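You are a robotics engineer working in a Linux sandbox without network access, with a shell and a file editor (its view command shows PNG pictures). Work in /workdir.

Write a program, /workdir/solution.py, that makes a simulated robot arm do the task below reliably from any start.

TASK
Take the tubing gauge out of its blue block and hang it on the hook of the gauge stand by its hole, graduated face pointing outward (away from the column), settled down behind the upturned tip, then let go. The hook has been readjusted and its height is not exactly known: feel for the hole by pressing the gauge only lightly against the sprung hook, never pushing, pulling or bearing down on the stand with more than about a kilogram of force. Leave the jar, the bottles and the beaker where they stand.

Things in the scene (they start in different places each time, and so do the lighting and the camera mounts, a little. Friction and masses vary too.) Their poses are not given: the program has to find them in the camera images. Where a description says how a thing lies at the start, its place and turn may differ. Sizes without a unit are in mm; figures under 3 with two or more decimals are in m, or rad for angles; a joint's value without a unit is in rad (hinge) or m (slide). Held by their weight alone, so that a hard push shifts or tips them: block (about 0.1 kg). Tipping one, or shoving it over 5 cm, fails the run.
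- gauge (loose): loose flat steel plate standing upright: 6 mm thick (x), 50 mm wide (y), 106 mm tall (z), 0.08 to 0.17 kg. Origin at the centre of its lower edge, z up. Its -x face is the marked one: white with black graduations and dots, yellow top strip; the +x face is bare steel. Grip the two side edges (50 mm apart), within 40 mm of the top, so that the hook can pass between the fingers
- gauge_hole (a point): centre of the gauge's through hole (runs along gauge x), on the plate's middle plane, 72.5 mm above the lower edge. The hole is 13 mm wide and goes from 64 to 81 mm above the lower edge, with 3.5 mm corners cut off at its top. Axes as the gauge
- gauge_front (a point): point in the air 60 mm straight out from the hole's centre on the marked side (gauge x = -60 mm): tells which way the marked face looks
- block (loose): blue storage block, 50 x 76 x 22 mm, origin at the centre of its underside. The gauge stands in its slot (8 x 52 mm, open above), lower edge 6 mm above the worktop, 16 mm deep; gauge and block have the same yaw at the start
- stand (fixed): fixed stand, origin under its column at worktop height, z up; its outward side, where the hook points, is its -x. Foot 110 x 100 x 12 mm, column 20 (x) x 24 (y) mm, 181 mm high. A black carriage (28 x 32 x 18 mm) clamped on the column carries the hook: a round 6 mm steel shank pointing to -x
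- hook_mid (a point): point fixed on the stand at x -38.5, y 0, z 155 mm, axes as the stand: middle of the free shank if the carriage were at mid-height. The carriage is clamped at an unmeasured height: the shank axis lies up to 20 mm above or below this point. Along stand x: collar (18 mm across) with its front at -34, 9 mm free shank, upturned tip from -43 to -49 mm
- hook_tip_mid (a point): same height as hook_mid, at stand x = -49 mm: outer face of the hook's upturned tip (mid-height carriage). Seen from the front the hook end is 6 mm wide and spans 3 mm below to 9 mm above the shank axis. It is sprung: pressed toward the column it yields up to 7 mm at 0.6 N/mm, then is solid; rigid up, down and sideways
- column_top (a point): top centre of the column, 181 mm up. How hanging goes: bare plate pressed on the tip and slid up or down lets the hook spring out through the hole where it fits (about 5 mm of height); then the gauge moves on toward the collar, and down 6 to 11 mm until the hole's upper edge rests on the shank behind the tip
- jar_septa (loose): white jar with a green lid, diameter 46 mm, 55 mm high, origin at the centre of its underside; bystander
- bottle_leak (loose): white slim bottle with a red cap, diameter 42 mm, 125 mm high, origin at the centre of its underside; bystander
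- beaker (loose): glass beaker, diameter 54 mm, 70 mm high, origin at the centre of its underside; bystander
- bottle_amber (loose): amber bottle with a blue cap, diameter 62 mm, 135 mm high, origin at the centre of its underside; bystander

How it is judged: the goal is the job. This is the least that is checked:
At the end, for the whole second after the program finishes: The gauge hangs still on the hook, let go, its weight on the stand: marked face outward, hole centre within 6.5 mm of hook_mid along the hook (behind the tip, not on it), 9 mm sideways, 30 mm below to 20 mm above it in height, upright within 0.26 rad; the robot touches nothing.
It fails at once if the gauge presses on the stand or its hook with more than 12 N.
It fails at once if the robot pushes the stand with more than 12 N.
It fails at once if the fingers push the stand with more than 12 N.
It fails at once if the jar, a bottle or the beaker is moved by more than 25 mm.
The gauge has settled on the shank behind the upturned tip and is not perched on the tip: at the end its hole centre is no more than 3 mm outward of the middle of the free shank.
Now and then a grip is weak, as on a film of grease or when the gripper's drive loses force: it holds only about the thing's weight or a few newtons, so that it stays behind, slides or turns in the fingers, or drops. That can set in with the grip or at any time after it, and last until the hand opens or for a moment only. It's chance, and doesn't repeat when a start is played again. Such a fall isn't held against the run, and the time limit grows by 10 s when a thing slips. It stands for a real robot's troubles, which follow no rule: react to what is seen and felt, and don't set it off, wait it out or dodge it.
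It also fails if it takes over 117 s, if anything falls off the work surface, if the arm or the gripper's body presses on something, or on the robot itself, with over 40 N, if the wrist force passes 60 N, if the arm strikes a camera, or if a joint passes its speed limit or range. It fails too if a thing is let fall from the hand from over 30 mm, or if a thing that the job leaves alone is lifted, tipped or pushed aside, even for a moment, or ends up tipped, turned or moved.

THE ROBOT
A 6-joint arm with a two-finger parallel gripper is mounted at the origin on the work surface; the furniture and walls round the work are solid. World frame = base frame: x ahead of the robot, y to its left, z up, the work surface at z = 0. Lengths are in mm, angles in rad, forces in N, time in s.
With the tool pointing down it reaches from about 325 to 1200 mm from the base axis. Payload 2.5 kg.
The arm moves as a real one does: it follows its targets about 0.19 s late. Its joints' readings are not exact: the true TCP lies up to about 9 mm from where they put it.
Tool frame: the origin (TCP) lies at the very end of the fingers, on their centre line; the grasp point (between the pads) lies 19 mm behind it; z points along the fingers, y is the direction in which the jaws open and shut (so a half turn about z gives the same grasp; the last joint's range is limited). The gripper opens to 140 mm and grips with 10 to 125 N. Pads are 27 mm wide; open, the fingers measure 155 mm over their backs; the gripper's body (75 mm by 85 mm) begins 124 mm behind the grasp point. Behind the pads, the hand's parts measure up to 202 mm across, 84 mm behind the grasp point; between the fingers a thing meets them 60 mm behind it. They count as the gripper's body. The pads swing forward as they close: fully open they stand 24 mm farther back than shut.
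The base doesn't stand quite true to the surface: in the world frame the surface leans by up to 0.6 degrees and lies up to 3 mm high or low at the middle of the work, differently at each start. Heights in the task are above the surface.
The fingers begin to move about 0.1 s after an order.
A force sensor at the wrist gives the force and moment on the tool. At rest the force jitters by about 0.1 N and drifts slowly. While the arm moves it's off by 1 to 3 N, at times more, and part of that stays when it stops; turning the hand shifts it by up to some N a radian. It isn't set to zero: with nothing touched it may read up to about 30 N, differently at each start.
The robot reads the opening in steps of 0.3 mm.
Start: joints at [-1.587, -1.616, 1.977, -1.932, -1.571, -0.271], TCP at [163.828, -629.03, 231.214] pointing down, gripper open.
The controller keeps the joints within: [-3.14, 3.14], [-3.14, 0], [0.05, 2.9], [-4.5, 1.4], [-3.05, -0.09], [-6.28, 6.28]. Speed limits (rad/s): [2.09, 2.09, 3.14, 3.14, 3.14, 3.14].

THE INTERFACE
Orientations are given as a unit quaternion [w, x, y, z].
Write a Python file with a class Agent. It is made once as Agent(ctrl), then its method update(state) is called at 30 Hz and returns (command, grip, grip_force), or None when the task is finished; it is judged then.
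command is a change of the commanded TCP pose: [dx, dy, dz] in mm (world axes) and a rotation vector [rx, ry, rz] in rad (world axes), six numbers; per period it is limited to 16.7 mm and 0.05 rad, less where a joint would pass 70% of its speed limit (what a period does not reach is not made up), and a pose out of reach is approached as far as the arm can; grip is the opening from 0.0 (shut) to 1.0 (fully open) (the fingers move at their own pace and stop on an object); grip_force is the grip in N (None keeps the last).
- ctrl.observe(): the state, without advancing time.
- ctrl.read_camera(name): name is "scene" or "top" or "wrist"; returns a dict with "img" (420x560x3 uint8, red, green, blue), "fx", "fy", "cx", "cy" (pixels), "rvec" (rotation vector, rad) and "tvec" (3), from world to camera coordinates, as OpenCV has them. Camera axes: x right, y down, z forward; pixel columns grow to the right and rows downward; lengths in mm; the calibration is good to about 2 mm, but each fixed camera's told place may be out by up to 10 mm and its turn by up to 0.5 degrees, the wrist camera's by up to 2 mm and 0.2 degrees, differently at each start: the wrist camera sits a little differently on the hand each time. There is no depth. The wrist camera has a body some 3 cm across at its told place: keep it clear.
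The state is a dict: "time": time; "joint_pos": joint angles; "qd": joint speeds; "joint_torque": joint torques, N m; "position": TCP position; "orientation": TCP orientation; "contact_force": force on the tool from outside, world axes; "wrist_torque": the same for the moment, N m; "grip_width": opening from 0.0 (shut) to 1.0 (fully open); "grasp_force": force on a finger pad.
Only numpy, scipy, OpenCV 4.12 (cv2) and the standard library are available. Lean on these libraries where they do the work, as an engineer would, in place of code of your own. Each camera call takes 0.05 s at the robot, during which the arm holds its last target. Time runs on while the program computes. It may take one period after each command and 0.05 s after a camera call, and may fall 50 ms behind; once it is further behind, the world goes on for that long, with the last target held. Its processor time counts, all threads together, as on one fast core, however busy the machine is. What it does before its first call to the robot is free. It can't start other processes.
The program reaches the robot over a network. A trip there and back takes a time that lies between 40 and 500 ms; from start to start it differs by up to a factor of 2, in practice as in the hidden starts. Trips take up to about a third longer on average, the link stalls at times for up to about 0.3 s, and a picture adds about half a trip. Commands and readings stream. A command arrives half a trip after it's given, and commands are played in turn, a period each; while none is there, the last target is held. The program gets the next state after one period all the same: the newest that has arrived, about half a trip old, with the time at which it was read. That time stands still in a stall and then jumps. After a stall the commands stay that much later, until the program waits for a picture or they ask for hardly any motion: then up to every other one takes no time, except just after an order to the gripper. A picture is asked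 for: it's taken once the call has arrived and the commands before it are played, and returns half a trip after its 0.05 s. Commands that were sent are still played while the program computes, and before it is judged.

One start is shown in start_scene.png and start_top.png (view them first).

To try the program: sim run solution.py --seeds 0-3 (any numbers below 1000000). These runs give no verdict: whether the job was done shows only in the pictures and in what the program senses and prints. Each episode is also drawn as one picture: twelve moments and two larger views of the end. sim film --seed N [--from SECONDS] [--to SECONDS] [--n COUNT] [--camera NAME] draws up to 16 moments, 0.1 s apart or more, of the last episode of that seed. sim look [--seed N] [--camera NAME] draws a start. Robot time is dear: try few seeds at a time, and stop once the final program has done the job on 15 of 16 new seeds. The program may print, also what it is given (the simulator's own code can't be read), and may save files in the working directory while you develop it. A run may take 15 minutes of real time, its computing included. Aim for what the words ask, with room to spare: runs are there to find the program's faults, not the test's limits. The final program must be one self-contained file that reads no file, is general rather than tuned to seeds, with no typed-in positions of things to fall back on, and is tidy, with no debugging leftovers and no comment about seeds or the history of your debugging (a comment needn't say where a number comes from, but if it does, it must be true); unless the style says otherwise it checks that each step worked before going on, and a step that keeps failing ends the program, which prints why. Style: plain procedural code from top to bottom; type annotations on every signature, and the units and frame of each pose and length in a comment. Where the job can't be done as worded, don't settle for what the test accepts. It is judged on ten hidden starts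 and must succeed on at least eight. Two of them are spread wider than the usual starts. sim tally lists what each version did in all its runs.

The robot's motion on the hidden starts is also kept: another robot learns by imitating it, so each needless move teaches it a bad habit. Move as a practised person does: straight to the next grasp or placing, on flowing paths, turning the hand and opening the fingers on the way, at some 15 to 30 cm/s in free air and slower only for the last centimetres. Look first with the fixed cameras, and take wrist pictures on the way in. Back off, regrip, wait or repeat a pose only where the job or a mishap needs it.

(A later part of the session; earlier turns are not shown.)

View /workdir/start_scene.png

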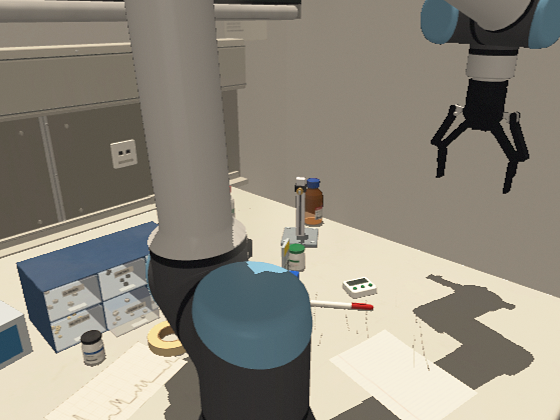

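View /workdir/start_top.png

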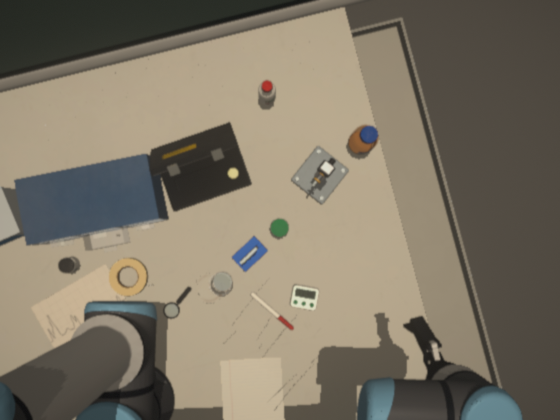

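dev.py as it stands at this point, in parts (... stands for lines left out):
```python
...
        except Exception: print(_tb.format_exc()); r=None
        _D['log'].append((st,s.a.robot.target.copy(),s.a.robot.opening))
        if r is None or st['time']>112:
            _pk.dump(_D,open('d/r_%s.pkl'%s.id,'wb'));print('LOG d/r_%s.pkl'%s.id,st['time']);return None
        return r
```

```bash
cd /workdir; cat > part_a.py <<'E'
"""Take the tubing gauge out of its block and hang it on the stand's sprung hook.

Units are mm, rad, N and s. A pose is a 4x4 matrix that takes points of a thing's own
frame to the world frame (the robot's base frame), unless its comment names another one.

The top camera gives the rough places. The wrist camera refines them by fitting edge
models and tells which face is marked. The hole itself is found by feel: the plate presses
the hook in a few millimetres and slides down until the hook springs out.
"""
from dataclasses import dataclass, field
from itertools import product
from typing import Any, Callable, Generator, NamedTuple, Optional, Sequence

import cv2
import numpy as np
from scipy.interpolate import BSpline
from scipy.ndimage import maximum_filter
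from scipy.optimize import least_squares
from scipy.spatial.transform import Rotation

Array = np.ndarray
Steps = Generator[Array, None, Any]  # yields one motion command per period
UP = np.array([0.0, 0.0, 1.0])
PERIOD = 1 / 30  # s

# Boxes are [low corner, high corner] in mm, each in its own thing's frame.
GAUGE_BOX = np.array([[-3.0, -25, 0], [3, 25, 106]])
BLOCK_BOX = np.array([[-25.0, -38, 0], [25, 38, 22]])
FOOT_BOX = np.array([[-55.0, -50, 0], [55, 50, 12]])
COLUMN_BOX = np.array([[-10.0, -12, 12], [10, 12, 181]])
CARRIAGE_BOX = np.array([[-14.0, -16, -9], [14, 16, 9]])  # z from the shank's axis
SCREW = np.array([43.3, 38.2, 14.0])  # mm, stand frame: one of the foot's four screw heads
SLOT_FLOOR = 6.0  # mm above the worktop
HOLE = 72.5 * UP  # mm, gauge frame

# Places of the plate's middle plane along the hook: mm, stand frame x.
READY_X = -68.0
TOUCH_X = -52.0
PRESS_X = -49.0
HANG_X = -38.0
HOOK_MID = 155.0  # mm above the worktop; the shank is up to 20 mm higher or lower

# Levels of the shank's axis on the plate: mm above the gauge's lower edge.
PRESS_LEVEL = 60.0  # bare plate under the hole
SPRING_LEVEL = 66.8  # the hook springs out
PASS_LEVEL = 69.5  # middle of the range in which the tip goes through
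SEAT_LEVEL = 78.0  # the hole's upper edge rests on the shank

GRIP_LEVEL = 68.0  # mm above the gauge's lower edge: where the TCP goes
FULL_OPENING = 140.0  # mm
WIDE_OPENING = 80.0  # mm, to pass over the gauge
SHUT_OPENING = 30.0  # mm, ordered to grip it
SQUEEZE = 40.0  # N
SENSOR_LEVER = 0.335  # m, from the wrist's force sensor to the hole
SPRING_RATE = 0.6  # N/mm
TRIES = 4


class Failure(Exception):
    """A step cannot be done; the program ends."""


class GaugeLost(Exception):
    """The gauge is not in the fingers any more."""


class Snag(Exception):
    """One go at the hook did not feel as it should."""


# ---------------------------------------------------------------- geometry

def make_pose(position: Sequence[float] = (0, 0, 0), rotvec: Sequence[float] = (0, 0, 0)) -> Array:
    """Pose from a position (mm) and a rotation vector (rad), both in the parent frame."""
    pose = np.eye(4)
    pose[:3, :3] = cv2.Rodrigues(np.asarray(rotvec, float))[0]
    pose[:3, 3] = position
    return pose


def apply(pose: Array, points: Array) -> Array:
    """Points (mm) of the pose's own frame, in its parent frame."""
    return points @ pose[:3, :3].T + pose[:3, 3]


def relative(frame: Array, pose: Array) -> Array:
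    """A world pose, expressed in the given frame."""
    return np.linalg.inv(frame) @ pose


def rotvec_of(pose: Array) -> Array:
    """Rotation vector of a pose: rad, parent frame."""
    return Rotation.from_matrix(pose[:3, :3]).as_rotvec()


def yaw_of(pose: Array) -> float:
    """Heading of a pose's x axis: rad, parent frame."""
    return float(np.arctan2(pose[1, 0], pose[0, 0]))


def levelled(pose: Array) -> Array:
    """The same world pose without its tilt."""
    return make_pose(pose[:3, 3], UP * yaw_of(pose))


def pointing_down(position: Array, yaw: float) -> Array:
    """Tool pose at a world position (mm), its camera side heading along yaw (rad)."""
    return make_pose(position, UP * yaw) @ make_pose(rotvec=(np.pi, 0, 0))


def corners(box: Array) -> Array:
    """The eight corners of a box: mm, the box's frame."""
    return np.array(list(product(*box.T)))


def grown(box: Array, margin: float) -> Array:
    """A box with every face moved out by margin (mm)."""
    return box + [[-margin], [margin]]


def grid(reach: float, step: float) -> Array:
    """Horizontal shifts (mm, world axes) that fill a square round zero."""
    ticks = np.arange(-reach, reach + 1e-6, step)
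    return np.array([[x, y, 0.0] for x, y in product(ticks, ticks)])


def hidden_by(box: Array, points: Array, eye: Array) -> Array:
    """Which points the box hides from the eye; all in mm, the box's frame."""
    hits = (grown(box, -0.3)[:, None] - points) / (eye - points + 1e-9)
    enter, leave = hits.min(axis=0).max(axis=1), hits.max(axis=0).min(axis=1)
    return (enter < leave) & (leave > 0)


# ---------------------------------------------------------------- edge models

class Edges(NamedTuple):
    points: Array  # mm, the thing's frame, with all shape values at zero
    tangents: Array  # unit vectors, same frame
    modes: Array  # how far each point moves per mm of each shape value


Model = Callable[[Array, Array], Edges]  # (eye in the thing's frame, shape values) -> edges


def box_edges(box: Array, eye: Array, step: float, rounding: float = 0.0,
              creases: bool = True, trim: float = 2.0) -> Array:
    """Rows [point, tangent] on the edges of a box that face the eye; mm, the box's frame."""
    facing = np.array([eye < box[0], eye > box[1]])
    core = grown(box, -rounding)
    rows = []
    for axis, i, j in np.ndindex(3, 2, 2):
        a, b = (axis + 1) % 3, (axis + 2) % 3
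        length = box[1, axis] - box[0, axis] - 2 * trim
        crease = facing[i, a] and facing[j, b]
        if not (facing[i, a] or facing[j, b]) or (crease and not creases):
            continue
        out = np.array([2.0 * i - 1, 2.0 * j - 1])
        if not crease:
            out *= np.abs([eye[b] - core[j, b], eye[a] - core[i, a]])
        row = np.zeros((int(length / step) + 2, 6))
        row[:, axis] = box[0, axis] + trim + np.linspace(0, length, len(row))
        row[:, [a, b]] = [core[i, a], core[j, b]] + rounding * out / np.linalg.norm(out)
        row[:, 3 + axis] = 1.0
        rows.append(row)
    return np.vstack(rows)


def circle_edges(centre: Array, radius: float, axis: int, count: int) -> Array:
    """Rows [point, tangent] on a circle round one axis; mm, the thing's frame."""
    angle = np.arange(count) * 2 * np.pi / count
    radial = np.roll(np.c_[np.zeros(count), np.cos(angle), np.sin(angle)], axis, axis=1)
    return np.c_[centre + radius * radial, np.cross(np.eye(3)[axis], radial)]


def ring_edges(ends: Array, radius: float, height: float, eye: Array, count: int) -> Array:
    """Rows [point, tangent] on the outline of a ring on the shank; mm, stand frame."""
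    rows = []
    for x, outward in zip(ends, (-1, 1)):
        centre = np.array([x, 0, height])
        rim = circle_edges(centre, radius, 0, count)
        side_seen = np.sum((rim[:, :3] - centre) * (eye - rim[:, :3]), axis=1) > 0
        rows.append(rim[side_seen != ((eye[0] - x) * outward > 0)])
    across = np.cross([1.0, 0, 0], eye - centre)
    across *= radius / np.linalg.norm(across)
    for x, side in product(np.linspace(*ends, 4)[1:-1], (-1, 1)):
        rows.append(np.r_[[x, 0, height] + side * across, 1, 0, 0])
    return np.vstack(rows)


def screw_edges(count: int) -> Array:
    """Rows [point, tangent] round the foot's screw heads; mm, stand frame."""
    return np.vstack([circle_edges(SCREW * [i, j, 1], 4.5, 2, count)
                      for i, j in product((-1, 1), repeat=2)])


def assemble(parts: list[tuple[Array, Any]], solids: list[Array], eye: Array, shape: Array) -> Edges:
    """Join (rows, modes) parts and drop what the solids hide; mm, the thing's frame."""
    rows = np.vstack([part for part, _ in parts])
    modes = np.concatenate([np.broadcast_to(mode, (len(part), len(shape), 3)) for part, mode in parts])
    seen = np.ones(len(rows), bool)
    for solid in solids:
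        seen &= ~hidden_by(solid, rows[:, :3], eye)
    return Edges((rows[:, :3] - shape @ modes)[seen], rows[seen, 3:], modes[seen])


def foot_model(eye: Array, shape: Array) -> Edges:
    """The stand's foot alone; no shape values."""
    parts = [(box_edges(FOOT_BOX, eye, 9.0, 1.5, False, 5.0), 0.0), (screw_edges(4), 0.0)]
    return assemble(parts, [COLUMN_BOX], eye, shape)


def stand_model(eye: Array, shape: Array) -> Edges:
    """The whole stand; shape is [height of the shank] in mm above the worktop."""
    height = shape[0]
    carriage = CARRIAGE_BOX + height * UP
    column = box_edges(COLUMN_BOX, eye, 2.0, 2.0, trim=3.0)
    parts = [(box_edges(FOOT_BOX, eye, 7.0, 1.5, False, 5.0), 0.0),
             (screw_edges(10), 0.0),
             (column[column[:, 2] > 179], 0.0),
             (box_edges(carriage, eye, 3.0, 4.0, False, 4.0), UP),
             (ring_edges(np.array([-34.0, -30.4]), 8.6, height, eye, 40), UP),
             (ring_edges(np.array([-17.0, -14.0]), 5.5, height, eye, 16), UP)]
    shank = np.array([[-46, -2.5, -2.5], [-14, 2.5, 2.5]]) + height * UP
    knob = np.array([[14, -6, -6], [30, 6, 6]]) + height * UP
    return assemble(parts, [grown(COLUMN_BOX, -1.5), grown(carriage, -2.5), shank, knob], eye, shape)


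def gauge_model(eye: Array, shape: Array) -> Edges:
    """The gauge's outline and the near rim of its hole; no shape values."""
    face = np.copysign(3.0, eye[0])
    rim = [[face, y, 64, 0, 1, 0] for y in np.linspace(-5, 5, 7)]
    rim += [[face, y, 81, 0, 1, 0] for y in (-2, 0, 2)]
    rim += [[face, y, z, 0, 0, 1] for y, z in product((-6.5, 6.5), (67, 71, 75))]
    return assemble([(box_edges(GAUGE_BOX, eye, 2.5), 0.0), (np.array(rim), 0.0)], [], eye, shape)


def stored_model(eye: Array, shape: Array) -> Edges:
    """The block with the gauge in it; shape is the gauge's [x, y, lean of its top] in mm."""
    gauge = GAUGE_BOX + [shape[0], shape[1], SLOT_FLOOR]
    gauge[0, 2] = BLOCK_BOX[1, 2]
    rows = box_edges(gauge, eye, 3.0)
    modes = np.zeros((len(rows), 3, 3))
    modes[:, 0, 0] = modes[:, 1, 1] = 1.0
    modes[:, 2, 0] = (rows[:, 2] - gauge[0, 2]) / (gauge[1, 2] - gauge[0, 2])
    parts = [(box_edges(BLOCK_BOX, eye, 4.0, trim=3.0), 0.0), (rows, modes)]
    return assemble(parts, [BLOCK_BOX, gauge], eye, shape * [1, 1, 0])


def pad_setback(opening: float) -> float:
    """How far (mm) the fingertips stand behind the TCP at an opening (mm)."""
    return 24.0 * (opening / FULL_OPENING) ** 2.5


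def pad_boxes(opening: float) -> list[Array]:
    """The two finger pads at an opening; mm, tool frame."""
    tip = -pad_setback(opening)
    return [np.array([[-13.5, y, tip - 38], [13.5, y + 7.5, tip]])
            for y in (-opening / 2 - 7.5, opening / 2)]


def finger_model(eye: Array, shape: Array) -> Edges:
    """Tips and inner outlines of the pads, tool frame; shape is [opening] in mm."""
    parts = []
    for box, side in zip(pad_boxes(shape[0]), (-1, 1)):
        rows = box_edges(box, eye, 2.0, creases=False, trim=3.0)
        inner = (np.abs(rows[:, 1]) < shape[0] / 2 + 0.1) & (rows[:, 2] > box[0, 2] + 1)
        parts.append((rows[inner | (rows[:, 2] > box[1, 2] - 0.1)], [0, side / 2, 0]))
    return assemble(parts, [], eye, shape)


# ---------------------------------------------------------------- fitting models to pictures

class View(NamedTuple):
    image: Array  # red, green, blue as floats
    slopes: Array  # per pixel: edge direction as (cos, sin) of twice its angle, times clarity
    lens: Array  # fx, fy, cx, cy in pixels
    pose: Array  # of the camera, world frame
    screens: tuple[tuple[Array, Array], ...] = ()  # (world pose, box) of things in the way


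class Fit(NamedTuple):
    pose: Array  # world frame
    shape: Array  # mm
    support: float  # share of the model's visible edge points that lie on an edge


NO_SHAPE = np.zeros(0)


def make_view(shot: dict) -> View:
    """Prepare a camera's answer for fitting."""
    image = cv2.GaussianBlur(shot["img"].astype(np.float32), (0, 0), 0.6)
    gx, gy = (cv2.Sobel(image, cv2.CV_32F, *order, scale=0.125) for order in ((1, 0), (0, 1)))
    xx, yy, xy = (cv2.transform(term, np.ones((1, 3))) for term in (gx * gx, gy * gy, gx * gy))
    slopes = cv2.GaussianBlur(np.dstack([xx - yy, 2 * xy]) / (xx + yy + 15)[..., None], (0, 0), 0.7)
    lens = np.array([shot[key] for key in ("fx", "fy", "cx", "cy")])
    return View(image, slopes, lens, np.linalg.inv(make_pose(np.ravel(shot["tvec"]), np.ravel(shot["rvec"]))))


def screened(view: View, pose: Array, boxes: list[Array]) -> View:
    """The view with more things in the way: boxes (mm) in the frame of a world pose."""
    return view._replace(screens=view.screens + tuple((pose, box) for box in boxes))


def project(view: View, points: Array) -> Array:
    """Pixels of world points (mm)."""
    local = (points - view.pose[:3, 3]) @ view.pose[:3, :3]
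    return local[..., :2] / np.maximum(local[..., 2:], 1.0) * view.lens[:2] + view.lens[2:]


def unproject(view: View, pixels: Array, height: float) -> Array:
    """World points (mm) seen at the pixels, given their world z (mm)."""
    flat = (pixels - view.lens[2:]) / view.lens[:2]
    rays = np.c_[flat, np.ones(len(flat))] @ view.pose[:3, :3].T
    return view.pose[:3, 3] + rays * (height - view.pose[2, 3]) / rays[:, 2:]


def sample(image: Array, pixels: Array) -> Array:
    """Values of an image at a two-dimensional array of pixels."""
    return cv2.remap(image, pixels.astype(np.float32), None, cv2.INTER_LINEAR, borderMode=cv2.BORDER_REPLICATE)


def visible(view: View, points: Array) -> Array:
    """Which world points (mm) are inside the picture and behind no screen."""
    pixels = project(view, points)
    seen = np.all((pixels > 3) & (pixels < np.array(view.image.shape[1::-1]) - 3), axis=1)
    for pose, box in view.screens:
        local = (np.vstack([points, view.pose[:3, 3]]) - pose[:3, 3]) @ pose[:3, :3]
        seen &= ~hidden_by(box, local[:-1], local[-1])
    return seen


def edges_in_view(view: View, model: Model, pose: Array, shape: Array) -> tuple[Edges, Array, Array]:
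    """The visible edges of a model at a world pose, their world points (mm) and image normals."""
    edges = model(relative(pose, view.pose)[:3, 3], shape)
    points = apply(pose, edges.points + shape @ edges.modes)
    along = project(view, points + edges.tangents @ pose[:3, :3].T) - project(view, points)
    normals = along[:, ::-1] * [-1, 1] / (np.linalg.norm(along, axis=1, keepdims=True) + 1e-9)
    seen = visible(view, points)
    return Edges(*(column[seen] for column in edges)), points[seen], normals[seen]


def search(view: View, model: Model, guesses: list[tuple[Array, Array]], shifts: Array) -> list[Fit]:
    """For each (world pose, shape) guess the shift (mm, world axes) that suits it; best first."""
    fits = []
    for pose, shape in guesses:
        _, points, normals = edges_in_view(view, model, pose, shape)
        if len(points) < 20:
            fits.append(Fit(pose, shape, 0.0))
            continue
        wanted = np.c_[normals[:, 0] ** 2 - normals[:, 1] ** 2, 2 * normals[:, 0] * normals[:, 1]]
        seen = sample(view.slopes, project(view, points + shifts[:, None]))
        scores = seen.reshape(len(shifts), -1) @ wanted.ravel() / len(points)
        fits.append(Fit(make_pose(shifts[scores.argmax()]) @ pose, shape, float(scores.max())))
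    return sorted(fits, key=lambda fit: -fit.support)


def nearest_edges(view: View, pixels: Array, normals: Array, reach: float) -> tuple[Array, Array]:
    """Distance (pixels) along each normal to the likeliest edge, and whether there is one."""
    steps = np.arange(-reach - 1, reach + 1.01, 0.5)
    colours = sample(view.image, pixels[:, None] + steps[None, :, None] * normals[:, None])
    slope = np.linalg.norm(colours[:, 2:] - colours[:, :-2], axis=2)
    left, middle, right = slope[:, :-2], slope[:, 1:-1], slope[:, 2:]
    offsets = steps[2:-2]
    peaks = (middle >= left) & (middle > right) & (middle > 5)
    merit = np.sqrt(middle) * peaks * np.exp(-(offsets / reach) ** 2)
    best = np.arange(len(pixels)), merit.argmax(axis=1)
    fine = 0.25 * (left - right)[best] / np.minimum((left - 2 * middle + right)[best], -1e-6)
    return offsets[best[1]] + fine, merit[best] > 0


def refine(view: View, model: Model, pose: Array, shape: Array, leeway: Sequence[float],
           reaches: Sequence[float] = (4, 2.5, 1.5, 1.5)) -> Fit:
    """Pull a model onto the picture's edges, looking for them within each reach (pixels) in turn.

    leeway is the doubt in the guess: shift (mm) and turn (rad) in the thing's frame, then shape.
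    """
    def moved(change: Array) -> tuple[Array, Array]:
        change = change * leeway
        return pose @ make_pose(change[:3], change[3:6]), shape + change[6:]

    def residuals(change: Array) -> Array:
        new_pose, new_shape = moved(change)
        pixels = project(view, apply(new_pose, edges.points + new_shape @ edges.modes))
        miss, soft = np.sum((pixels - targets) * normals, axis=1)[found], reach / 3
        return np.r_[np.sign(miss) * np.sqrt(np.log1p((miss / soft) ** 2)) * soft / 0.6, change]

    best = np.zeros(len(leeway))
    for reach in reaches:
        edges, points, normals = edges_in_view(view, model, *moved(best))
        if len(points) < 20:
            return Fit(pose, shape, 0.0)
        offsets, found = nearest_edges(view, project(view, points), normals, reach)
        targets = project(view, points) + offsets[:, None] * normals
        best = least_squares(residuals, best, method="lm", ftol=1e-3).x
    return Fit(*moved(best), float(np.mean(found & (np.abs(offsets) < 0.8))))


# ---------------------------------------------------------------- finding the things

def find_block(view: View) -> Array:
    """Rough world pose of the block, up to a half turn: the blue patch of its size."""
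    red, green, blue = cv2.split(view.image)
    mask = ((blue > 1.5 * red + 8) & (blue > 1.15 * green)).astype(np.uint8)
    mask = cv2.morphologyEx(mask, cv2.MORPH_CLOSE, np.ones((5, 5), np.uint8))
    least, pose = 28.0, None  # mm of misfit in length and width together
    for contour in cv2.findContours(mask, cv2.RETR_EXTERNAL, cv2.CHAIN_APPROX_SIMPLE)[0]:
        outline = unproject(view, contour[:, 0].astype(float), BLOCK_BOX[1, 2])[:, :2]
        centre, size, angle = cv2.minAreaRect(outline.astype(np.float32))
        misfit = np.abs(np.sort(size) - 2 * BLOCK_BOX[1, :2]).sum()
        if misfit < least:
            least, pose = misfit, make_pose([*centre, 0], UP * np.radians(angle + 90 * (size[0] > size[1])))
    if pose is None:
        raise Failure("the top camera shows no blue block")
    return pose


def find_stand(view: View) -> Array:
    """Rough world pose of the stand: a brass speck (its collar) with the foot's outline round it."""
    red, _, blue = cv2.split(view.image)
    warmth = cv2.morphologyEx((red - blue) / (red + blue + 40), cv2.MORPH_TOPHAT, np.ones((5, 5), np.uint8))
    rows, columns = np.nonzero(warmth == maximum_filter(warmth, 7))
    specks = np.c_[columns, rows][np.argsort(-warmth[rows, columns])[:25]]
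    nadir = view.pose[:3, 3] * [1, 1, 0]
    collars = unproject(view, specks.astype(float), HOOK_MID) * [1, 1, 0]
    guesses = [(make_pose(nadir, UP * yaw) @ make_pose([32.5, 0, 0]), NO_SHAPE)
               for yaw in np.radians(np.arange(0, 360, 5))]
    rough = search(view, foot_model, guesses, (collars[:, None] - nadir + grid(5, 2)).reshape(-1, 3))
    fits = [refine(view, foot_model, fit.pose, NO_SHAPE, [5, 5, 1, 0.002, 0.002, 0.1], (2.5, 1.5))
            for fit in rough[:4]]
    best = max(fits, key=lambda fit: fit.support)
    if best.support < 0.6:
        raise Failure("the top camera shows no stand")
    return levelled(best.pose)


def see_block(view: View, guess: Array, reach: float) -> Fit:
    """Block and gauge within reach (mm) of a guessed world pose of the block."""
    guesses = [(guess @ make_pose(rotvec=UP * turn), np.array([0.0, 0.0, lean]))
               for turn, lean in product((-0.07, 0, 0.07), (0, -5, 5, -10, 10))]
    rough = search(view, stored_model, guesses, grid(reach, 2.0))[0]
    return refine(view, stored_model, rough.pose, rough.shape, [8, 8, 6, 0.006, 0.006, 0.08, 0.3, 0.3, 2])


def see_stand(view: View, guess: Array, heights: Sequence[float], reach: float) -> Fit:
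    """The stand within reach (mm) of a guessed world pose, its shank near one of the heights (mm)."""
    foot = search(view, foot_model, [(guess, NO_SHAPE)], grid(reach, 1.5))[0]
    rough = search(view, stand_model, [(foot.pose, np.array([h])) for h in heights], grid(3, 1))[0]
    return refine(view, stand_model, rough.pose, rough.shape, [8, 8, 5, 0.012, 0.012, 0.06, 3])


def faces_wrong_way(view: View, gauge: Array) -> bool:
    """Whether the yellow strip shows that a gauge's world pose is out by a half turn."""
    side = np.sign(relative(gauge, view.pose)[0, 3])
    strip = np.array([[[3 * side, y, z] for y in np.linspace(-18, 18, 10)] for z in range(90, 104, 2)])
    colours = np.median(sample(view.image, project(view, apply(gauge, strip))), axis=1)
    yellow = np.any(colours[:, 2] + 2 < 0.5 * colours[:, :2].mean(axis=1))
    return bool(yellow) == (side > 0)


def see_held(view: View, tool: Array, held: Array) -> tuple[Array, bool]:
    """The gauge's pose in the tool frame, from its last one, and whether it has slipped since."""
    def shift_and_turn(pose: Array) -> tuple[float, float]:
        change = relative(tool @ held, pose)
        return float(np.linalg.norm(apply(change, HOLE) - HOLE)), abs(rotvec_of(change)[1])

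    still = refine(view, gauge_model, tool @ held, NO_SHAPE, [0.7, 0.5, 0.05, 0.001, 0.007, 0.001], (2.5, 1.5, 1.5))
    pads = tool @ make_pose(-19 * UP)
    guesses = [(pads @ make_pose(rotvec=(0, turn, 0)) @ relative(pads, tool @ held), NO_SHAPE)
               for turn in np.arange(-0.45, 0.46, 0.025)]
    slides = np.array([[x, 0, z] for x, z in product((-4, -2, 0, 2, 4), range(-4, 38, 2))]) @ tool[:3, :3].T
    fits = [refine(view, gauge_model, fit.pose, NO_SHAPE, [2, 0.5, 5, 0.001, 0.05, 0.001], (2.5, 1.5, 1.5))
            for fit in search(view, gauge_model, guesses, slides)[:3]]
    loose = max(fits, key=lambda fit: fit.support)
    shift, turn = shift_and_turn(loose.pose)
    slipped = loose.support > still.support + 0.05 and (shift > 3.0 or turn > 0.025)
    best = loose if slipped else still
    if best.support < 0.45:
        raise Snag("the gauge cannot be made out in the fingers")
    return relative(tool, best.pose), slipped


E
cat > part_b.py <<'E'
# ---------------------------------------------------------------- driving the robot

@dataclass
class Robot:
    ctrl: Any
    state: dict
    target: Array  # commanded tool pose, world frame
    mount: Array = field(default_factory=lambda: np.eye(4))  # wrist camera's pose, tool frame
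    mount_fix: Array = field(default_factory=lambda: np.eye(4))  # that pose in the told camera frame
    opening: float = FULL_OPENING  # mm, as ordered
    squeeze: float = SQUEEZE  # N, as ordered
    held: Optional[Array] = None  # the gauge's pose in the tool frame while it is gripped


@dataclass
class Scene:
    block: Array  # world pose; its -x is the gauge's marked side
    stand: Array  # world pose
    hook_height: float  # mm above the worktop


def finger_gap(robot: Robot) -> float:
    """Measured opening in mm."""
    return FULL_OPENING * robot.state["grip_width"]


def step_to(robot: Robot, pose: Array) -> Steps:
    """Command a world pose of the tool for one period, and keep an eye on the grip."""
    command = np.r_[pose[:3, 3] - robot.target[:3, 3], rotvec_of(pose @ np.linalg.inv(robot.target))]
    robot.target = pose
    yield command
    if robot.held is not None:
        if finger_gap(robot) < 44:
            raise GaugeLost
        if robot.state["grasp_force"] < 0.7 * SQUEEZE:
            robot.squeeze = 2.5 * SQUEEZE


def hold(robot: Robot, seconds: float) -> Steps:
    """Keep the target."""
    for _ in range(round(seconds / PERIOD)):
        yield from step_to(robot, robot.target)


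def plan(start: Array, goal: Array, via: Sequence[Array], speed: float, accel: float,
         straight: tuple[float, float]) -> list[Array]:
    """World poses of the tool, one per period, on a curve that rounds the via points (mm, world).

    speed is in mm/s and accel in mm/s^2; the hand does not turn on the first and last
    stretch of the way, whose lengths (mm) are given by straight.
    """
    polygon = np.array([start[:3, 3], *via, goal[:3, 3]])
    degree = min(2, len(polygon) - 1)
    knots = np.r_[np.zeros(degree), np.linspace(0, 1, len(polygon) - degree + 1), np.ones(degree)]
    points = BSpline(knots, polygon, degree)(np.linspace(0, 1, 200))
    chords = np.diff(points, axis=0)
    lengths = np.linalg.norm(chords, axis=1) + 1e-6
    way = np.r_[0, np.cumsum(lengths)]
    first, last = np.minimum(straight, 0.35 * way[-1])
    share = np.clip((way - first) / (way[-1] - first - last), 0, 1)
    share = share * share * (3 - 2 * share)
    turn = rotvec_of(goal @ np.linalg.inv(start))
    bend = np.linalg.norm(np.gradient(chords / lengths[:, None], axis=0), axis=1)
    lengths = np.maximum(lengths, np.diff(share) * np.linalg.norm(turn) * speed / 1.35)  # 1.35 rad/s at most
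    along = np.cumsum(lengths) - lengths / 2
    limit = np.minimum.reduce([np.full(len(along), speed ** 2), accel * lengths / (bend + 1e-9),
                               2 * accel * along, accel * (lengths.sum() - along)])
    pace = np.sqrt(np.min(limit + 2 * accel * np.abs(along[:, None] - along), axis=1))
    times = np.r_[0, np.cumsum(lengths / pace)]
    poses = []
    for time in np.linspace(0, times[-1], int(times[-1] / PERIOD) + 2)[1:]:
        pose = make_pose(rotvec=turn * np.interp(time, times, share)) @ start
        pose[:3, 3] = [np.interp(time, times, column) for column in points.T]
        poses.append(pose)
    return poses


def glide(robot: Robot, goal: Array, via: Sequence[Array] = (), speed: float = 280.0, accel: float = 750.0,
          straight: tuple[float, float] = (0, 0), stop: Optional[Callable[[], bool]] = None) -> Steps:
    """Move to a world pose of the tool (see plan); returns True if stop ended the move early."""
    for pose in plan(robot.target, goal, via, speed, accel, straight):
        yield from step_to(robot, pose)
        if stop is not None and stop():
            return True
    return False


def creep(robot: Robot, shift: Array, speed: float, stop: Callable[[], bool]) -> Steps:
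    """Move steadily (mm/s) by a shift (mm, world axes); returns True as soon as stop says so."""
    count = max(1, round(np.linalg.norm(shift) / (speed * PERIOD)))
    for _ in range(count):
        yield from step_to(robot, make_pose(shift / count) @ robot.target)
        if stop():
            return True
    return False


def wrench(robot: Robot) -> Array:
    """Force (N) and moment (N m) at the wrist, world axes, with the sensor's offset in them."""
    return np.r_[robot.state["contact_force"], robot.state["wrist_torque"]]


def tare(robot: Robot) -> Steps:
    """Returns the mean wrench over a few periods at rest."""
    readings = []
    for _ in range(4):
        yield from step_to(robot, robot.target)
        readings.append(wrench(robot))
    return np.mean(readings, axis=0)


def behind_hand(view: View, tool: Array, opening: float) -> View:
    """A wrist view with the gripper in the way, at a world pose of the tool and an opening (mm)."""
    root = -pad_setback(opening) - 46  # mm, tool frame z
    links = [np.array([[-20, -105, -200], [20, 5 - opening / 2, root]]),
             np.array([[-20, opening / 2 - 5, -200], [20, 105, root]]),
             np.array([[-20, -105, -200], [20, 105, root - 67]])]
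    return screened(view, tool, [grown(pad, 1.5) for pad in pad_boxes(opening)] + links)


def look(robot: Robot) -> tuple[View, Array]:
    """Take a wrist picture; also gives the tool's world pose at that moment."""
    view = make_view(robot.ctrl.read_camera("wrist"))
    robot.state = robot.ctrl.observe()
    view = view._replace(pose=view.pose @ robot.mount_fix)
    tool = view.pose @ np.linalg.inv(robot.mount)
    return behind_hand(view, tool, finger_gap(robot)), tool


def calibrate_wrist(robot: Robot) -> View:
    """At rest, find the camera's place on the hand, sideways from the fingers in its picture."""
    view = make_view(robot.ctrl.read_camera("wrist"))
    told = relative(robot.target, view.pose)
    fit = refine(view, finger_model, robot.target, np.array([finger_gap(robot)]),
                 [2, 3, 2, 0.001, 0.001, 0.001, 2], (6, 4, 2, 1.5))
    error = relative(robot.target, fit.pose)[1, 3] if fit.support > 0.6 else 0.0  # mm, tool frame y
    robot.mount = make_pose([0, -error, 0]) @ told
    robot.mount_fix = relative(told, robot.mount)
    return view


def let_go(robot: Robot, opening: float) -> Steps:
    """Open the fingers to an opening (mm) and give them time to leave the gauge."""
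    robot.held, robot.opening, robot.squeeze = None, opening, SQUEEZE
    yield from hold(robot, 0.25)


# ---------------------------------------------------------------- looking and picking

def choose_lookout(robot: Robot, wrist: View, block: Array, stand: Array) -> Array:
    """World pose of the tool on the way in that shows a face of the gauge and the hook from aside."""
    start = robot.target[:3, 3]
    goal = block[:3, 3] + UP * start[2]
    ahead = (goal - start) / np.linalg.norm(goal - start)
    gauge = apply(block, corners(np.array([[-22, -42, 20], [22, 42, 112]])))  # mm, with room for error
    head = apply(stand, corners(np.array([[-55, -30, 140], [25, 30, 181]])))

    def merit(tool: Array) -> float:
        view = behind_hand(wrist._replace(pose=tool @ robot.mount), tool, FULL_OPENING)
        seen = visible(view, np.r_[gauge, head])
        to_gauge, to_head = view.pose[:3, 3] - gauge.mean(axis=0), view.pose[:3, 3] - head.mean(axis=0)
        face = abs(to_gauge @ block[:3, 0]) / np.linalg.norm(to_gauge)
        slant = np.linalg.norm(to_head[:2]) / np.linalg.norm(to_head)
        way = np.linalg.norm(tool[:3, 3] - start) + np.linalg.norm(tool[:3, 3] - goal)
        turn = np.linalg.norm(rotvec_of(relative(robot.target, tool)))
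        return (300 * seen[:8].mean() + 700 * min(face, 0.28) + 150 * seen[8:].mean()
                + 200 * min(slant, 0.4) - way - 30 * turn)

    options = product((60, 100, 140, 180), (-70, -35, 0, 35, 70), (-0.6, -0.3, 0, 0.3))
    return max((pointing_down(goal - back * ahead + side * np.cross(UP, ahead), yaw_of(robot.target) + turn)
                for back, side, turn in options), key=merit)


def survey(robot: Robot) -> Steps:
    """Find block and stand from above, and again on the way in; returns the Scene."""
    top = make_view(robot.ctrl.read_camera("top"))
    wrist = calibrate_wrist(robot)
    block, stand = find_block(top), find_stand(top)
    yield from glide(robot, choose_lookout(robot, wrist, block, stand))
    view, _ = look(robot)
    fit = see_block(view, block, 28)
    if fit.support > 0.5:
        stand = make_pose(fit.pose[:3, 3] - block[:3, 3]) @ stand  # the top camera errs alike for both
        block = levelled(fit.pose)
        if faces_wrong_way(view, gauge_in_block(fit)):
            block = block @ make_pose(rotvec=UP * np.pi)
    fit = see_stand(view, stand, HOOK_MID + np.arange(-20, 21, 2.0), 12)
    if fit.support < 0.6:
        return Scene(block, stand, HOOK_MID)
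    return Scene(block, levelled(fit.pose), fit.shape[0])


def gauge_in_block(fit: Fit) -> Array:
    """World pose of the gauge, from a fit of stored_model."""
    x, y, lean = fit.shape  # mm, block frame
    pitch = lean / 90 if abs(lean) > 2.5 else 0.0
    top = levelled(fit.pose) @ make_pose([x + lean, y, SLOT_FLOOR + GAUGE_BOX[1, 2]], (0, pitch, 0))
    return top @ make_pose(-GAUGE_BOX[1, 2] * UP)


def come_over_block(robot: Robot, scene: Scene) -> Steps:
    """Bring the open hand over the gauge, camera on its bare side; returns the gauge's world pose."""
    robot.opening = WIDE_OPENING
    for _ in range(TRIES):
        base = scene.block[:3, 3]
        via = base + UP * max(robot.target[2, 3] - base[2], 150)
        yield from glide(robot, pointing_down(base + 145 * UP, yaw_of(scene.block)), [via], straight=(0, 15))
        view, _ = look(robot)
        fit = see_block(view, scene.block, 8)
        if fit.support < 0.65:
            fit = see_block(view, scene.block, 28)
        if fit.support < 0.55:
            continue
        scene.block, gauge = levelled(fit.pose), gauge_in_block(fit)
        if not faces_wrong_way(view, gauge):
            return gauge
        scene.block = scene.block @ make_pose(rotvec=UP * np.pi)
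    raise Failure("the wrist camera does not show the gauge's bare face in the block")


def close_on_gauge(robot: Robot) -> Steps:
    """Grip, and grip again if the pads do not press as ordered; returns what look gives."""
    for tries_left in reversed(range(TRIES)):
        robot.opening = SHUT_OPENING
        yield from hold(robot, 0.4)
        sight = look(robot)
        if not 46 < finger_gap(robot) < 53:
            raise GaugeLost
        if robot.state["grasp_force"] > 0.7 * robot.squeeze or not tries_left:
            return sight
        robot.opening = 62.0
        yield from hold(robot, 0.3)


def grasp_upright(robot: Robot, gauge: Array) -> Steps:
    """From above, grip the side edges of a gauge that stands at a world pose."""
    grasp = pointing_down(apply(gauge, GRIP_LEVEL * UP), yaw_of(gauge))
    yield from glide(robot, grasp, [grasp[:3, 3] + 50 * UP], speed=180)
    yield from hold(robot, 0.1)
    view, tool = yield from close_on_gauge(robot)
    view = screened(view, gauge, [np.array([[-25, -38, -6], [25, 38, 18]])])
    fit = refine(view, gauge_model, gauge, NO_SHAPE, [2, 2, 0.05, 0.001, 0.003, 0.001], (3, 2, 1.5))
    robot.held = relative(tool, fit.pose)


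# ---------------------------------------------------------------- hanging

def at_hook(robot: Robot, scene: Scene, x: float, level: float) -> Array:
    """World pose of the tool that has the gauge upright at stand x, the shank at a level on it (mm)."""
    return scene.stand @ make_pose([x, 0, scene.hook_height - level]) @ np.linalg.inv(robot.held)


def level_reached(robot: Robot, scene: Scene) -> float:
    """Level (mm) of the shank on the plate when the newest state was read."""
    return float(at_hook(robot, scene, 0, 0)[2, 3] - robot.state["position"][2])


def carry(robot: Robot, scene: Scene) -> Steps:
    """Lift the gauge straight out and swing it over the low things to just in front of the hook."""
    ready = at_hook(robot, scene, READY_X, PRESS_LEVEL)
    start = apply(np.linalg.inv(scene.stand), robot.target[:3, 3])  # mm, stand frame
    front = np.array([min(READY_X - 30, (start[0] + READY_X) / 2), 0.2 * start[1], 0])
    passing = np.linalg.norm(np.linspace(start, front, 20)[:, :2], axis=1).min()
    cruise = max(scene.stand[2, 3] + GRIP_LEVEL + (105 if passing > 80 else 215), ready[2, 3])  # mm, world z
    rise = robot.target[:3, 3] * [1, 1, 0] + cruise * UP
    via = [(robot.target[:3, 3] + rise) / 2 - 20 * UP, rise, apply(scene.stand, front) * [1, 1, 0] + cruise * UP]
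    yield from glide(robot, ready, via, speed=250, straight=(45, 20))


def line_up(robot: Robot, scene: Scene) -> Steps:
    """In front of the hook, measure gauge and hook in one picture."""
    for _ in range(TRIES):
        yield from hold(robot, 0.1)
        view, tool = look(robot)
        robot.held, _ = see_held(view, tool, robot.held)
        view = screened(view, tool @ robot.held, [grown(GAUGE_BOX, 1.5)])
        fit = see_stand(view, scene.stand, [scene.hook_height], 8)
        if fit.support < 0.75 or abs(fit.shape[0] - scene.hook_height) > 3:
            fit = see_stand(view, scene.stand, HOOK_MID + np.arange(-20, 21, 2.0), 24)
            if fit.support < 0.55:
                continue
            if abs(fit.shape[0] - scene.hook_height) > 3:
                scene.hook_height = fit.shape[0]
        # The picture gives the hook's direction best; the worktop gives its height.
        pixel = project(view, apply(fit.pose, np.array([[HANG_X, 0, fit.shape[0]]])))
        hook = unproject(view, pixel, scene.stand[2, 3] + scene.hook_height)[0]
        scene.stand = make_pose(hook, UP * yaw_of(fit.pose)) @ make_pose([-HANG_X, 0, -scene.hook_height])
        ready = at_hook(robot, scene, READY_X, PRESS_LEVEL)
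        error = relative(robot.target, ready)
        if np.linalg.norm(error[:3, 3]) < 9 and np.linalg.norm(rotvec_of(error)) < 0.06:
            return
        yield from glide(robot, ready, speed=100)
    raise Failure("gauge and hook cannot be lined up in the wrist camera")


def hook_push(robot: Robot, scene: Scene, zero: Array) -> float:
    """Force (N) of the hook on the plate, from the wrist's moment, which is the quieter reading."""
    return float((wrench(robot) - zero)[3:] @ scene.stand[:3, 1] / SENSOR_LEVER)


def feel_for_hole(robot: Robot, scene: Scene, zero: Array, level: float) -> Steps:
    """Press on the tip at a level (mm) and slide down until the hook springs out.

    Corrects the hook's height, and returns the firmest push felt (N).
    """
    firmest = 0.0

    def event() -> bool:
        nonlocal firmest
        push = hook_push(robot, scene, zero)
        firmest = max(firmest, push)
        if push > 4.5:
            raise Snag("the hook is pressed too far")
        if firmest < 0.35:
            return False
        return push < 0.3 * firmest

    via = at_hook(robot, scene, TOUCH_X - 8, level)[:3, 3]
    yield from glide(robot, at_hook(robot, scene, PRESS_X, level), [via], speed=40, accel=120)
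    if not (yield from creep(robot, (level - SPRING_LEVEL - 8) * UP, 4.0, event)):
        raise Snag("the hook did not spring out" if firmest > 0.35 else "the hook was not felt")
    scene.hook_height += SPRING_LEVEL - level_reached(robot, scene)
    return firmest


def thread_and_seat(robot: Robot, scene: Scene, zero: Array, x: float) -> Steps:
    """Move on to stand x (mm) behind the tip, and down until the shank carries the gauge."""
    def load() -> float:
        return float(wrench(robot)[2] - zero[2])

    def caught() -> bool:
        return abs(load()) > 2.5 or abs(hook_push(robot, scene, zero)) > 2.5

    if (yield from glide(robot, at_hook(robot, scene, x, PASS_LEVEL), speed=15, accel=100, stop=caught)):
        raise Snag("the tip caught in the hole")
    lowered = at_hook(robot, scene, x, SEAT_LEVEL - 0.8)
    early = yield from glide(robot, lowered, speed=9, accel=100, stop=caught)
    if not early:
        loads = []

        def seated() -> bool:
            loads.append(load())
            return len(loads) > 8 and np.mean(loads[-2:]) > np.median(loads[:8]) + 0.9

        felt = yield from creep(robot, -4.5 * UP, 1.5, seated)
        if felt and abs(level_reached(robot, scene) - SEAT_LEVEL) < 2.5:
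            return
    # The seat was not where it should be: take the load off and let a picture decide.
    yield from glide(robot, make_pose((robot.state["position"][2] - robot.target[2, 2 + 1]) * UP) @ robot.target,
                     speed=30)
    view, tool = look(robot)
    robot.held, _ = see_held(behind_hook(view, scene), tool, robot.held)
    if not on_shank(scene, tool @ robot.held):
        raise Snag("the gauge did not settle behind the tip")


def behind_hook(view: View, scene: Scene) -> View:
    """The view with the stand's column, spring and collar in the way."""
    spring = np.array([[-34.5, -10, -9], [-10, 10, 9]]) + scene.hook_height * UP  # mm, stand frame
    return screened(view, scene.stand, [spring, COLUMN_BOX, CARRIAGE_BOX + scene.hook_height * UP])


def on_shank(scene: Scene, gauge: Array) -> bool:
    """Whether a gauge at a world pose has its hole on the free shank, behind the tip."""
    x, y, z = apply(relative(scene.stand, gauge), SEAT_LEVEL * UP) - scene.hook_height * UP
    return x > HANG_X - 3 and abs(y) < 4.5 and abs(z) < 4


def back_off(robot: Robot, scene: Scene) -> Steps:
    """Bring the gauge back in front of the hook, lifting it over the tip if it is behind it."""
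    x, _, z = relative(scene.stand, robot.target @ robot.held)[:3, 3]
    level = scene.hook_height - z
    if x > PRESS_X + 1 and level > PASS_LEVEL:
        level = PASS_LEVEL
        yield from glide(robot, at_hook(robot, scene, x, level), speed=10, accel=100)
    yield from glide(robot, at_hook(robot, scene, READY_X, level), speed=25, accel=150)


def hang(robot: Robot, scene: Scene) -> Steps:
    """Get the gauge onto the shank; each new go starts its search lower on the plate."""
    for attempt in range(TRIES):
        try:
            yield from line_up(robot, scene)
            zero = yield from tare(robot)
            push = yield from feel_for_hole(robot, scene, zero, PRESS_LEVEL - 5 * attempt)
            yield from glide(robot, at_hook(robot, scene, PRESS_X, PASS_LEVEL), speed=10, accel=100)
            view, tool = look(robot)
            held, slipped = see_held(behind_hook(view, scene), tool, robot.held)
            # The spring's push tells where the tip is, unless the gauge gave way to it.
            tip_error = PRESS_X - push / SPRING_RATE - TOUCH_X  # mm, stand frame x
            if slipped:
                robot.held, tip_error = held, 0.0
            yield from thread_and_seat(robot, scene, zero, HANG_X + np.clip(tip_error, -1.5, 1.5))
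            return
        except Snag as snag:
            print(f"going at the hook again: {snag}")
            yield from back_off(robot, scene)
    raise Failure("the gauge would not go onto the hook")


def hangs(robot: Robot, scene: Scene) -> bool:
    """Whether a wrist picture shows the gauge hanging behind the tip."""
    view = behind_hook(look(robot)[0], scene)
    seat = scene.stand @ make_pose([HANG_X, 0, scene.hook_height])
    guesses = [(seat @ make_pose(rotvec=(roll, pitch, 0)) @ make_pose(-SEAT_LEVEL * UP), NO_SHAPE)
               for roll, pitch in product((-0.1, -0.05, 0, 0.05, 0.1), repeat=2)]
    rough = search(view, gauge_model, guesses, grid(3, 1))[0]
    fit = refine(view, gauge_model, rough.pose, NO_SHAPE, [3, 3, 0.3, 0.05, 0.05, 0.1], (2.5, 1.5, 1.5))
    return fit.support > 0.5 and on_shank(scene, fit.pose)


def withdraw(robot: Robot) -> Steps:
    """Open the hand and lift it clear of the gauge."""
    yield from let_go(robot, WIDE_OPENING)
    yield from glide(robot, make_pose(65 * UP) @ robot.target, speed=200)


def do_job(robot: Robot) -> Steps:
    """The whole task."""
    scene = yield from survey(robot)
    for _ in range(TRIES):
        try:
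            gauge = yield from come_over_block(robot, scene)
            scene.stand[2, 3] = scene.block[2, 3]  # both stand on the worktop
            yield from grasp_upright(robot, gauge)
            yield from carry(robot, scene)
            yield from hang(robot, scene)
        except GaugeLost:
            print("the gauge slipped from the fingers")
        yield from withdraw(robot)
        if hangs(robot, scene):
            print("the gauge hangs on the hook")
            return
    raise Failure("the gauge keeps getting lost")


class Agent:
    def __init__(self, ctrl: Any) -> None:
        state = ctrl.observe()
        rotvec = Rotation.from_quat(state["orientation"], scalar_first=True).as_rotvec()
        self.robot = Robot(ctrl, state, make_pose(state["position"], rotvec))
        self.steps = do_job(self.robot)

    def update(self, state: dict) -> Optional[tuple[Array, float, float]]:
        self.robot.state = state
        try:
            command = next(self.steps)
        except StopIteration:
            return None
        except Failure as failure:
            print(f"stopped: {failure}")
            return None
        return command, self.robot.opening / FULL_OPENING, self.robot.squeeze
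E
sed -i 's/robot.target\[2, 2 + 1\]/robot.target[2, 3]/' part_b.py
cat > wrap.txt <<'E'

# ---- development wrapper
import pickle as _pk, traceback as _tb, inspect as _in
np.set_printoptions(precision=2,suppress=True,linewidth=190)
_D={'shots':[],'log':[],'fits':[],'frames':[],'calls':[]}
_R=[None]
def _t(): return '%5.2f'%_R[0].state['time']
_ref=refine
def refine(view,model,*a,**k):
    f=_ref(view,model,*a,**k);who=_in.currentframe().f_back.f_code.co_name
    _D['fits'].append((who+' %.2f'%f.support,len(_D['shots'])-1,project(view,edges_in_view(view,model,f.pose,f.shape)[1])))
    if who not in('find_stand','see_held'): print(_t(),' ',who,f.pose[:3,3],'%.1f'%np.degrees(yaw_of(f.pose)),f.shape,'%.2f'%f.support)
    return f
_sh=see_held
def see_held(view,tool,held):
    _D['calls'].append(('held',len(_D['shots'])-1,view.pose,view.screens,tool,held));n=len(_D['fits'])
    h,s=_sh(view,tool,held);d=relative(held,h)
    print(_t(),'  held',apply(d,HOLE)-HOLE,'pitch %.1f'%np.degrees(rotvec_of(d)[1]),s,[f[0][-4:] for f in _D['fits'][n:]]);del _D['fits'][n:]
    _D['fits'].append(('held %s'%s,len(_D['shots'])-1,project(view,edges_in_view(view,gauge_model,tool@h,NO_SHAPE)[1])));return h,s
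_ff=feel_for_hole
def feel_for_hole(robot,scene,zero,level):
    h=scene.hook_height;_D['frames'].append((scene.stand.copy(),zero,at_hook(robot,scene,-52,67)))
    r=yield from _ff(robot,scene,zero,level);print(_t(),'  pop: height fix %.1f push %.2f'%(scene.hook_height-h,r));return r
_ts=thread_and_seat
def thread_and_seat(robot,scene,zero,x):
    yield from _ts(robot,scene,zero,x);print(_t(),'  seat %.1f'%level_reached(robot,scene))
class _C:
    def __init__(s,c): s.c=c
    def observe(s): return s.c.observe()
    def read_camera(s,n):
        r=s.c.read_camera(n);_D['shots'].append((n,r,s.c.observe()));return r
_A=Agent
class Agent:
    def __init__(s,c):
        s.id='%.3f_%.3f'%tuple(c.observe()['contact_force'][:2]);s.a=_A(_C(c));_R[0]=s.a.robot;s.g=0;s.n=0
    def update(s,st):
        try: r=s.a.update(st)
        except Exception: print(_tb.format_exc()); r=None
        R=s.a.robot;_D['log'].append((st,R.target.copy(),R.opening))
        if abs(st['grasp_force']-s.g)>4: print(_t(),'  GRIP %.1f gap %.1f'%(st['grasp_force'],140*st['grip_width']));s.g=st['grasp_force']
        if r is None or st['time']>112:
            if _D['frames']:
                S,z,ref=_D['frames'][0];F=[np.linalg.norm(l[0]['contact_force']-z[:3]) for l in _D['log'] if np.linalg.norm(l[0]['position']-ref[:3,3])<20];print('  peak force at hook %.1f'%max(F+[0]))
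            _pk.dump(_D,open('d/r_%s.pkl'%s.id,'wb'));print('LOG d/r_%s.pkl'%s.id,st['time']);return None
        return r
E
cat part_a.py part_b.py > solution.py; bash go.sh solution.py 8-13
```

```text
seed 8: ran (19.56 s, 0.95 s of it while the program computed)
  peaks (forces smoothed over 0.04 s; joint_speed as a share of its limit): {'wrist_N': 11.3, 'joint_speed': 0.42}
  printed:
     0.00   calibrate_wrist [ 164.5  -627.62  230.86] -75.4 [140.8] 0.97
     3.48   see_block [ 429.05 -234.35   -1.37] 127.4 [-0.48  0.14  2.09] 0.81
     3.48   see_stand [ 585.71 -352.74    3.67] -4.0 [143.55] 0.94
     5.29   see_block [ 427.92 -235.05    2.95] -52.1 [ 0.89 -0.02 -1.61] 0.86
     7.01   grasp_upright [ 427.78 -235.71    8.95] -52.1 [] 0.90
     7.03   GRIP 40.2 gap 48.5
     7.28   GRIP 27.6 gap 49.0
     9.13   held [-0.09  0.17  0.  ] pitch -0.6 False ['0.96', '0.94', '0.94', '0.66']
     9.13   see_stand [ 584.59 -353.79    4.75] -4.0 [143.19] 0.87
    12.23   pop: height fix 1.2 push 0.63
    12.94   held [-1.55  0.23  0.56] pitch 3.7 True ['0.43', '0.97', '0.97', '0.82']
    16.58   seat 78.9
    16.93   GRIP 5.9 gap 49.8
    16.95   GRIP 0.0 gap 54.9
    18.08   hangs [ 547.82 -349.71   69.59] -4.5 [] 0.81
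    the gauge hangs on the hook
      peak force at hook 4.0
    LOG d/r_-0.292_0.797.pkl 17.55
seed 9: ran (28.11 s, 1.15 s of it while the program computed)
  peaks (forces smoothed over 0.04 s; joint_speed as a share of its limit): {'wrist_N': 12.59, 'joint_speed': 0.49}
  printed:
     0.00   calibrate_wrist [ 163.2  -628.57  230.68] -75.4 [140.67] 0.94
     3.20   see_block [ 408.6  -243.47   -1.11] 21.8 [-0.5   0.02  1.37] 0.75
     3.20   see_stand [ 468.32 -447.93    6.17] -16.6 [163.] 0.89
     5.18   see_block [ 409.7  -244.14   -0.5 ] -158.5 [0.69 0.37 4.93] 0.81
     6.85   grasp_upright [ 411.15 -244.79    5.71] -158.5 [] 0.48
     6.88   GRIP 39.2 gap 48.8
    10.06   held [-1.87 -0.28  6.51] pitch -3.0 True ['0.66', '0.82', '0.90', '0.90']
    10.06   see_stand [ 467.87 -448.99    5.59] -16.6 [163.42] 0.89
    going at the hook again: the hook did not spring out
    16.43   held [ 0.03  0.06 -0.  ] pitch 0.0 False ['0.80', '0.63', '0.55', '0.61']
    16.43   see_stand [ 467.8  -448.74    5.71] -16.6 [163.84] 0.92
    17.48   held [ -5.    -0.05 -22.9 ] pitch 19.5 True ['0.85', '0.51', '0.36', '0.90']
    17.48   see_stand [ 467.79 -448.67    5.76] -16.6 [163.4] 0.91
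    18.58   held [-0.22 -0.01 -0.  ] pitch 0.2 False ['0.95', '0.89', '0.98', '0.98']
    18.58   see_stand [ 467.54 -449.44    4.96] -16.5 [163.81] 0.85
    going at the hook again: the hook is pressed too far
    21.38   held [-1.17 -0.07  0.  ] pitch 0.0 False ['0.96', '0.95', '0.94', '0.96']
    21.38   see_stand [ 467.35 -449.21    5.7 ] -16.6 [164.62] 0.83
    going at the hook again: the hook is pressed too far
    24.13   held [-2.54  0.01 -8.54] pitch 2.2 True ['0.81', '0.88', '0.96', '0.90']
    24.13   see_stand [ 467.24 -449.35    4.98] -16.5 [165.09] 0.82
    going at the hook again: the hook is pressed too far
    stopped: the gauge would not go onto the hook
      peak force at hook 3.0
    LOG d/r_-7.996_-5.351.pkl 26.5667
seed 10: ran (20.65 s, 0.83 s of it while the program computed)
  peaks (forces smoothed over 0.04 s; joint_speed as a share of its limit): {'wrist_N': 12.48, 'joint_speed': 0.5}
  printed:
     0.00   calibrate_wrist [ 165.36 -627.57  230.94] -75.4 [139.78] 0.94
     3.08   see_block [ 345.01 -291.59   -5.72] 27.0 [-0.34 -0.67 -4.98] 0.78
     3.08   see_stand [ 576.85 -384.37    2.16] -33.0 [158.89] 0.96
     6.17   see_block [ 341.58 -298.21    5.75] 27.0 [ 0.73 -0.04 -0.38] 0.84
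     7.82   grasp_upright [ 341.98 -298.75   11.75] 27.0 [] 0.87
     7.87   GRIP 40.2 gap 48.5
    10.14   held [ 0.01 -0.14 -0.  ] pitch 0.1 False ['0.96', '0.97', '0.96', '0.97']
    10.14   see_stand [ 573.93 -384.27    5.07] -33.1 [159.17] 0.89
    13.74   pop: height fix -1.1 push 2.01
    14.43   held [ 0.03  0.01 -0.  ] pitch -0.0 False ['0.95', '0.95', '0.95', '0.94']
    17.71   seat 78.5
    18.11   GRIP 0.0 gap 52.5
    19.15   hangs [ 541.61 -363.33   85.35] -33.2 [] 0.95
    the gauge hangs on the hook
      peak force at hook 4.0
    LOG d/r_5.111_26.562.pkl 18.7
seed 11: ran (19.2 s, 0.83 s of it while the program computed)
  peaks (forces smoothed over 0.04 s; joint_speed as a share of its limit): {'wrist_N': 9.8, 'joint_speed': 0.52}
  printed:
     0.00   calibrate_wrist [ 163.1  -627.34  230.85] -75.4 [140.18] 0.94
     3.33   see_block [ 399.32 -210.72   -2.17] 82.8 [-0.58  0.12  1.87] 0.79
     3.33   see_stand [ 432.83 -462.55    1.95] -38.7 [162.11] 0.94
     5.41   see_block [ 399.35 -210.15   -3.91] -96.4 [ 0.87  0.03 -1.72] 0.84
     7.11   grasp_upright [ 398.75 -209.65    2.1 ] -96.4 [] 0.70
     7.11   GRIP 39.2 gap 48.8
     9.46   held [0.12 0.48 0.  ] pitch -0.6 False ['0.92', '0.95', '0.95', '0.95']
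     9.46   see_stand [ 430.3  -465.16    1.51] -38.8 [162.25] 0.86
    12.35   pop: height fix 1.3 push 2.16
    13.00   held [0.06 0.16 0.  ] pitch -0.1 False ['0.92', '0.91', '0.91', '0.92']
    16.34   seat 78.5
    16.73   GRIP 0.0 gap 56.4
    17.74   hangs [ 400.56 -438.78   81.71] -38.1 [] 0.99
    the gauge hangs on the hook
      peak force at hook 4.6
    LOG d/r_-11.974_7.627.pkl 17.3
seed 12: ran (27.06 s, 1.32 s of it while the program computed)
  peaks (forces smoothed over 0.04 s; joint_speed as a share of its limit): {'wrist_N': 9.78, 'joint_speed': 0.46}
  printed:
     0.00   calibrate_wrist [ 164.35 -628.62  230.87] -75.4 [141.16] 0.94
     2.97   see_block [ 353.14 -272.     -2.45] 51.7 [-0.48  0.13  1.31] 0.80
     2.97   see_stand [ 554.26 -348.16    6.88] -31.8 [140.23] 0.95
     4.97   see_block [ 355.02 -273.1    -3.89] -128.6 [ 0.61 -0.06  4.41] 0.78
     6.66   grasp_upright [ 355.27 -272.16    2.27] -128.6 [] 0.48
     6.69   GRIP 39.3 gap 48.8
     9.23   held [-1.21  0.63  8.18] pitch -2.7 True ['0.65', '0.97', '0.97', '0.97']
     9.23   see_stand [ 553.85 -347.16    7.63] -31.8 [140.3] 0.90
    10.08   held [-0.02  0.05  0.  ] pitch -0.1 False ['0.98', '0.98', '0.98', '0.98']
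    10.08   see_stand [ 553.71 -347.02    7.93] -31.9 [141.17] 0.88
    going at the hook again: the hook did not spring out
    16.38   held [ 0.03 -0.04  0.  ] pitch 0.1 False ['0.93', '0.93', '0.93', '0.93']
    16.38   see_stand [ 552.85 -345.71   -0.46] -31.9 [136.79] 0.61
    16.38   see_stand [ 552.89 -345.68   -0.14] -31.8 [146.79] 0.68
    17.50   held [-0.03  0.04  0.  ] pitch -0.1 False ['0.95', '0.95', '0.96', '0.96']
    17.50   see_stand [ 553.86 -347.02    7.43] -31.9 [141.66] 0.86
    17.50   see_stand [ 553.87 -347.03    7.36] -31.9 [141.82] 0.87
    19.93   pop: height fix 8.5 push 0.69
    20.54   held [ 0.03 -0.02  0.  ] pitch 0.1 False ['0.98', '0.98', '0.98', '0.98']
    24.25   seat 79.0
    24.58   GRIP 14.5 gap 49.6
    24.66   GRIP 0.0 gap 67.0
    25.60   hangs [ 521.68 -324.01   68.59] -31.8 [] 0.95
    the gauge hangs on the hook
      peak force at hook 3.8
    LOG d/r_6.183_19.968.pkl 25.2167
seed 13: ran (19.18 s, 0.81 s of it while the program computed)
  peaks (forces smoothed over 0.04 s; joint_speed as a share of its limit): {'wrist_N': 10.61, 'joint_speed': 0.45}
  printed:
     0.00   calibrate_wrist [ 162.87 -628.41  230.77] -75.4 [140.92] 0.94
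     3.24   see_block [ 425.57 -234.08    1.19] 59.7 [-0.7  -0.19 -4.23] 0.89
     3.24   see_stand [ 565.96 -412.78    6.2 ] -28.1 [139.27] 0.92
     4.92   see_block [ 426.   -233.89    4.22] -120.9 [ 0.81  0.02 -1.09] 0.87
     6.51   grasp_upright [ 426.01 -234.16   10.22] -120.9 [] 0.70
     6.54   GRIP 39.8 gap 48.5
     9.12   held [-0.02  0.16  0.  ] pitch -0.1 False ['0.95', '0.95', '0.95', '0.95']
     9.12   see_stand [ 565.7  -412.76    5.47] -28.1 [139.93] 0.87
    12.55   pop: height fix -0.7 push 2.11
    13.18   held [-0.06 -0.01  0.  ] pitch 0.1 False ['0.94', '0.94', '0.94', '0.66']
    16.39   seat 78.5
    16.72   GRIP 0.0 gap 50.9
    17.75   hangs [ 531.77 -394.36   64.86] -27.9 [] 0.90
    the gauge hangs on the hook
      peak force at hook 3.9
    LOG d/r_-3.782_35.032.pkl 17.375
seed 8 drawn, picture: /workdir/pics/film_15_8.png
seed 9 drawn, picture: /workdir/pics/film_15_9.png
seed 10 drawn, picture: /workdir/pics/film_15_10.png
seed 11 drawn, picture: /workdir/pics/film_15_11.png
seed 12 drawn, picture: /workdir/pics/film_15_12.png
seed 13 drawn, picture: /workdir/pics/film_15_13.png
6 run
```

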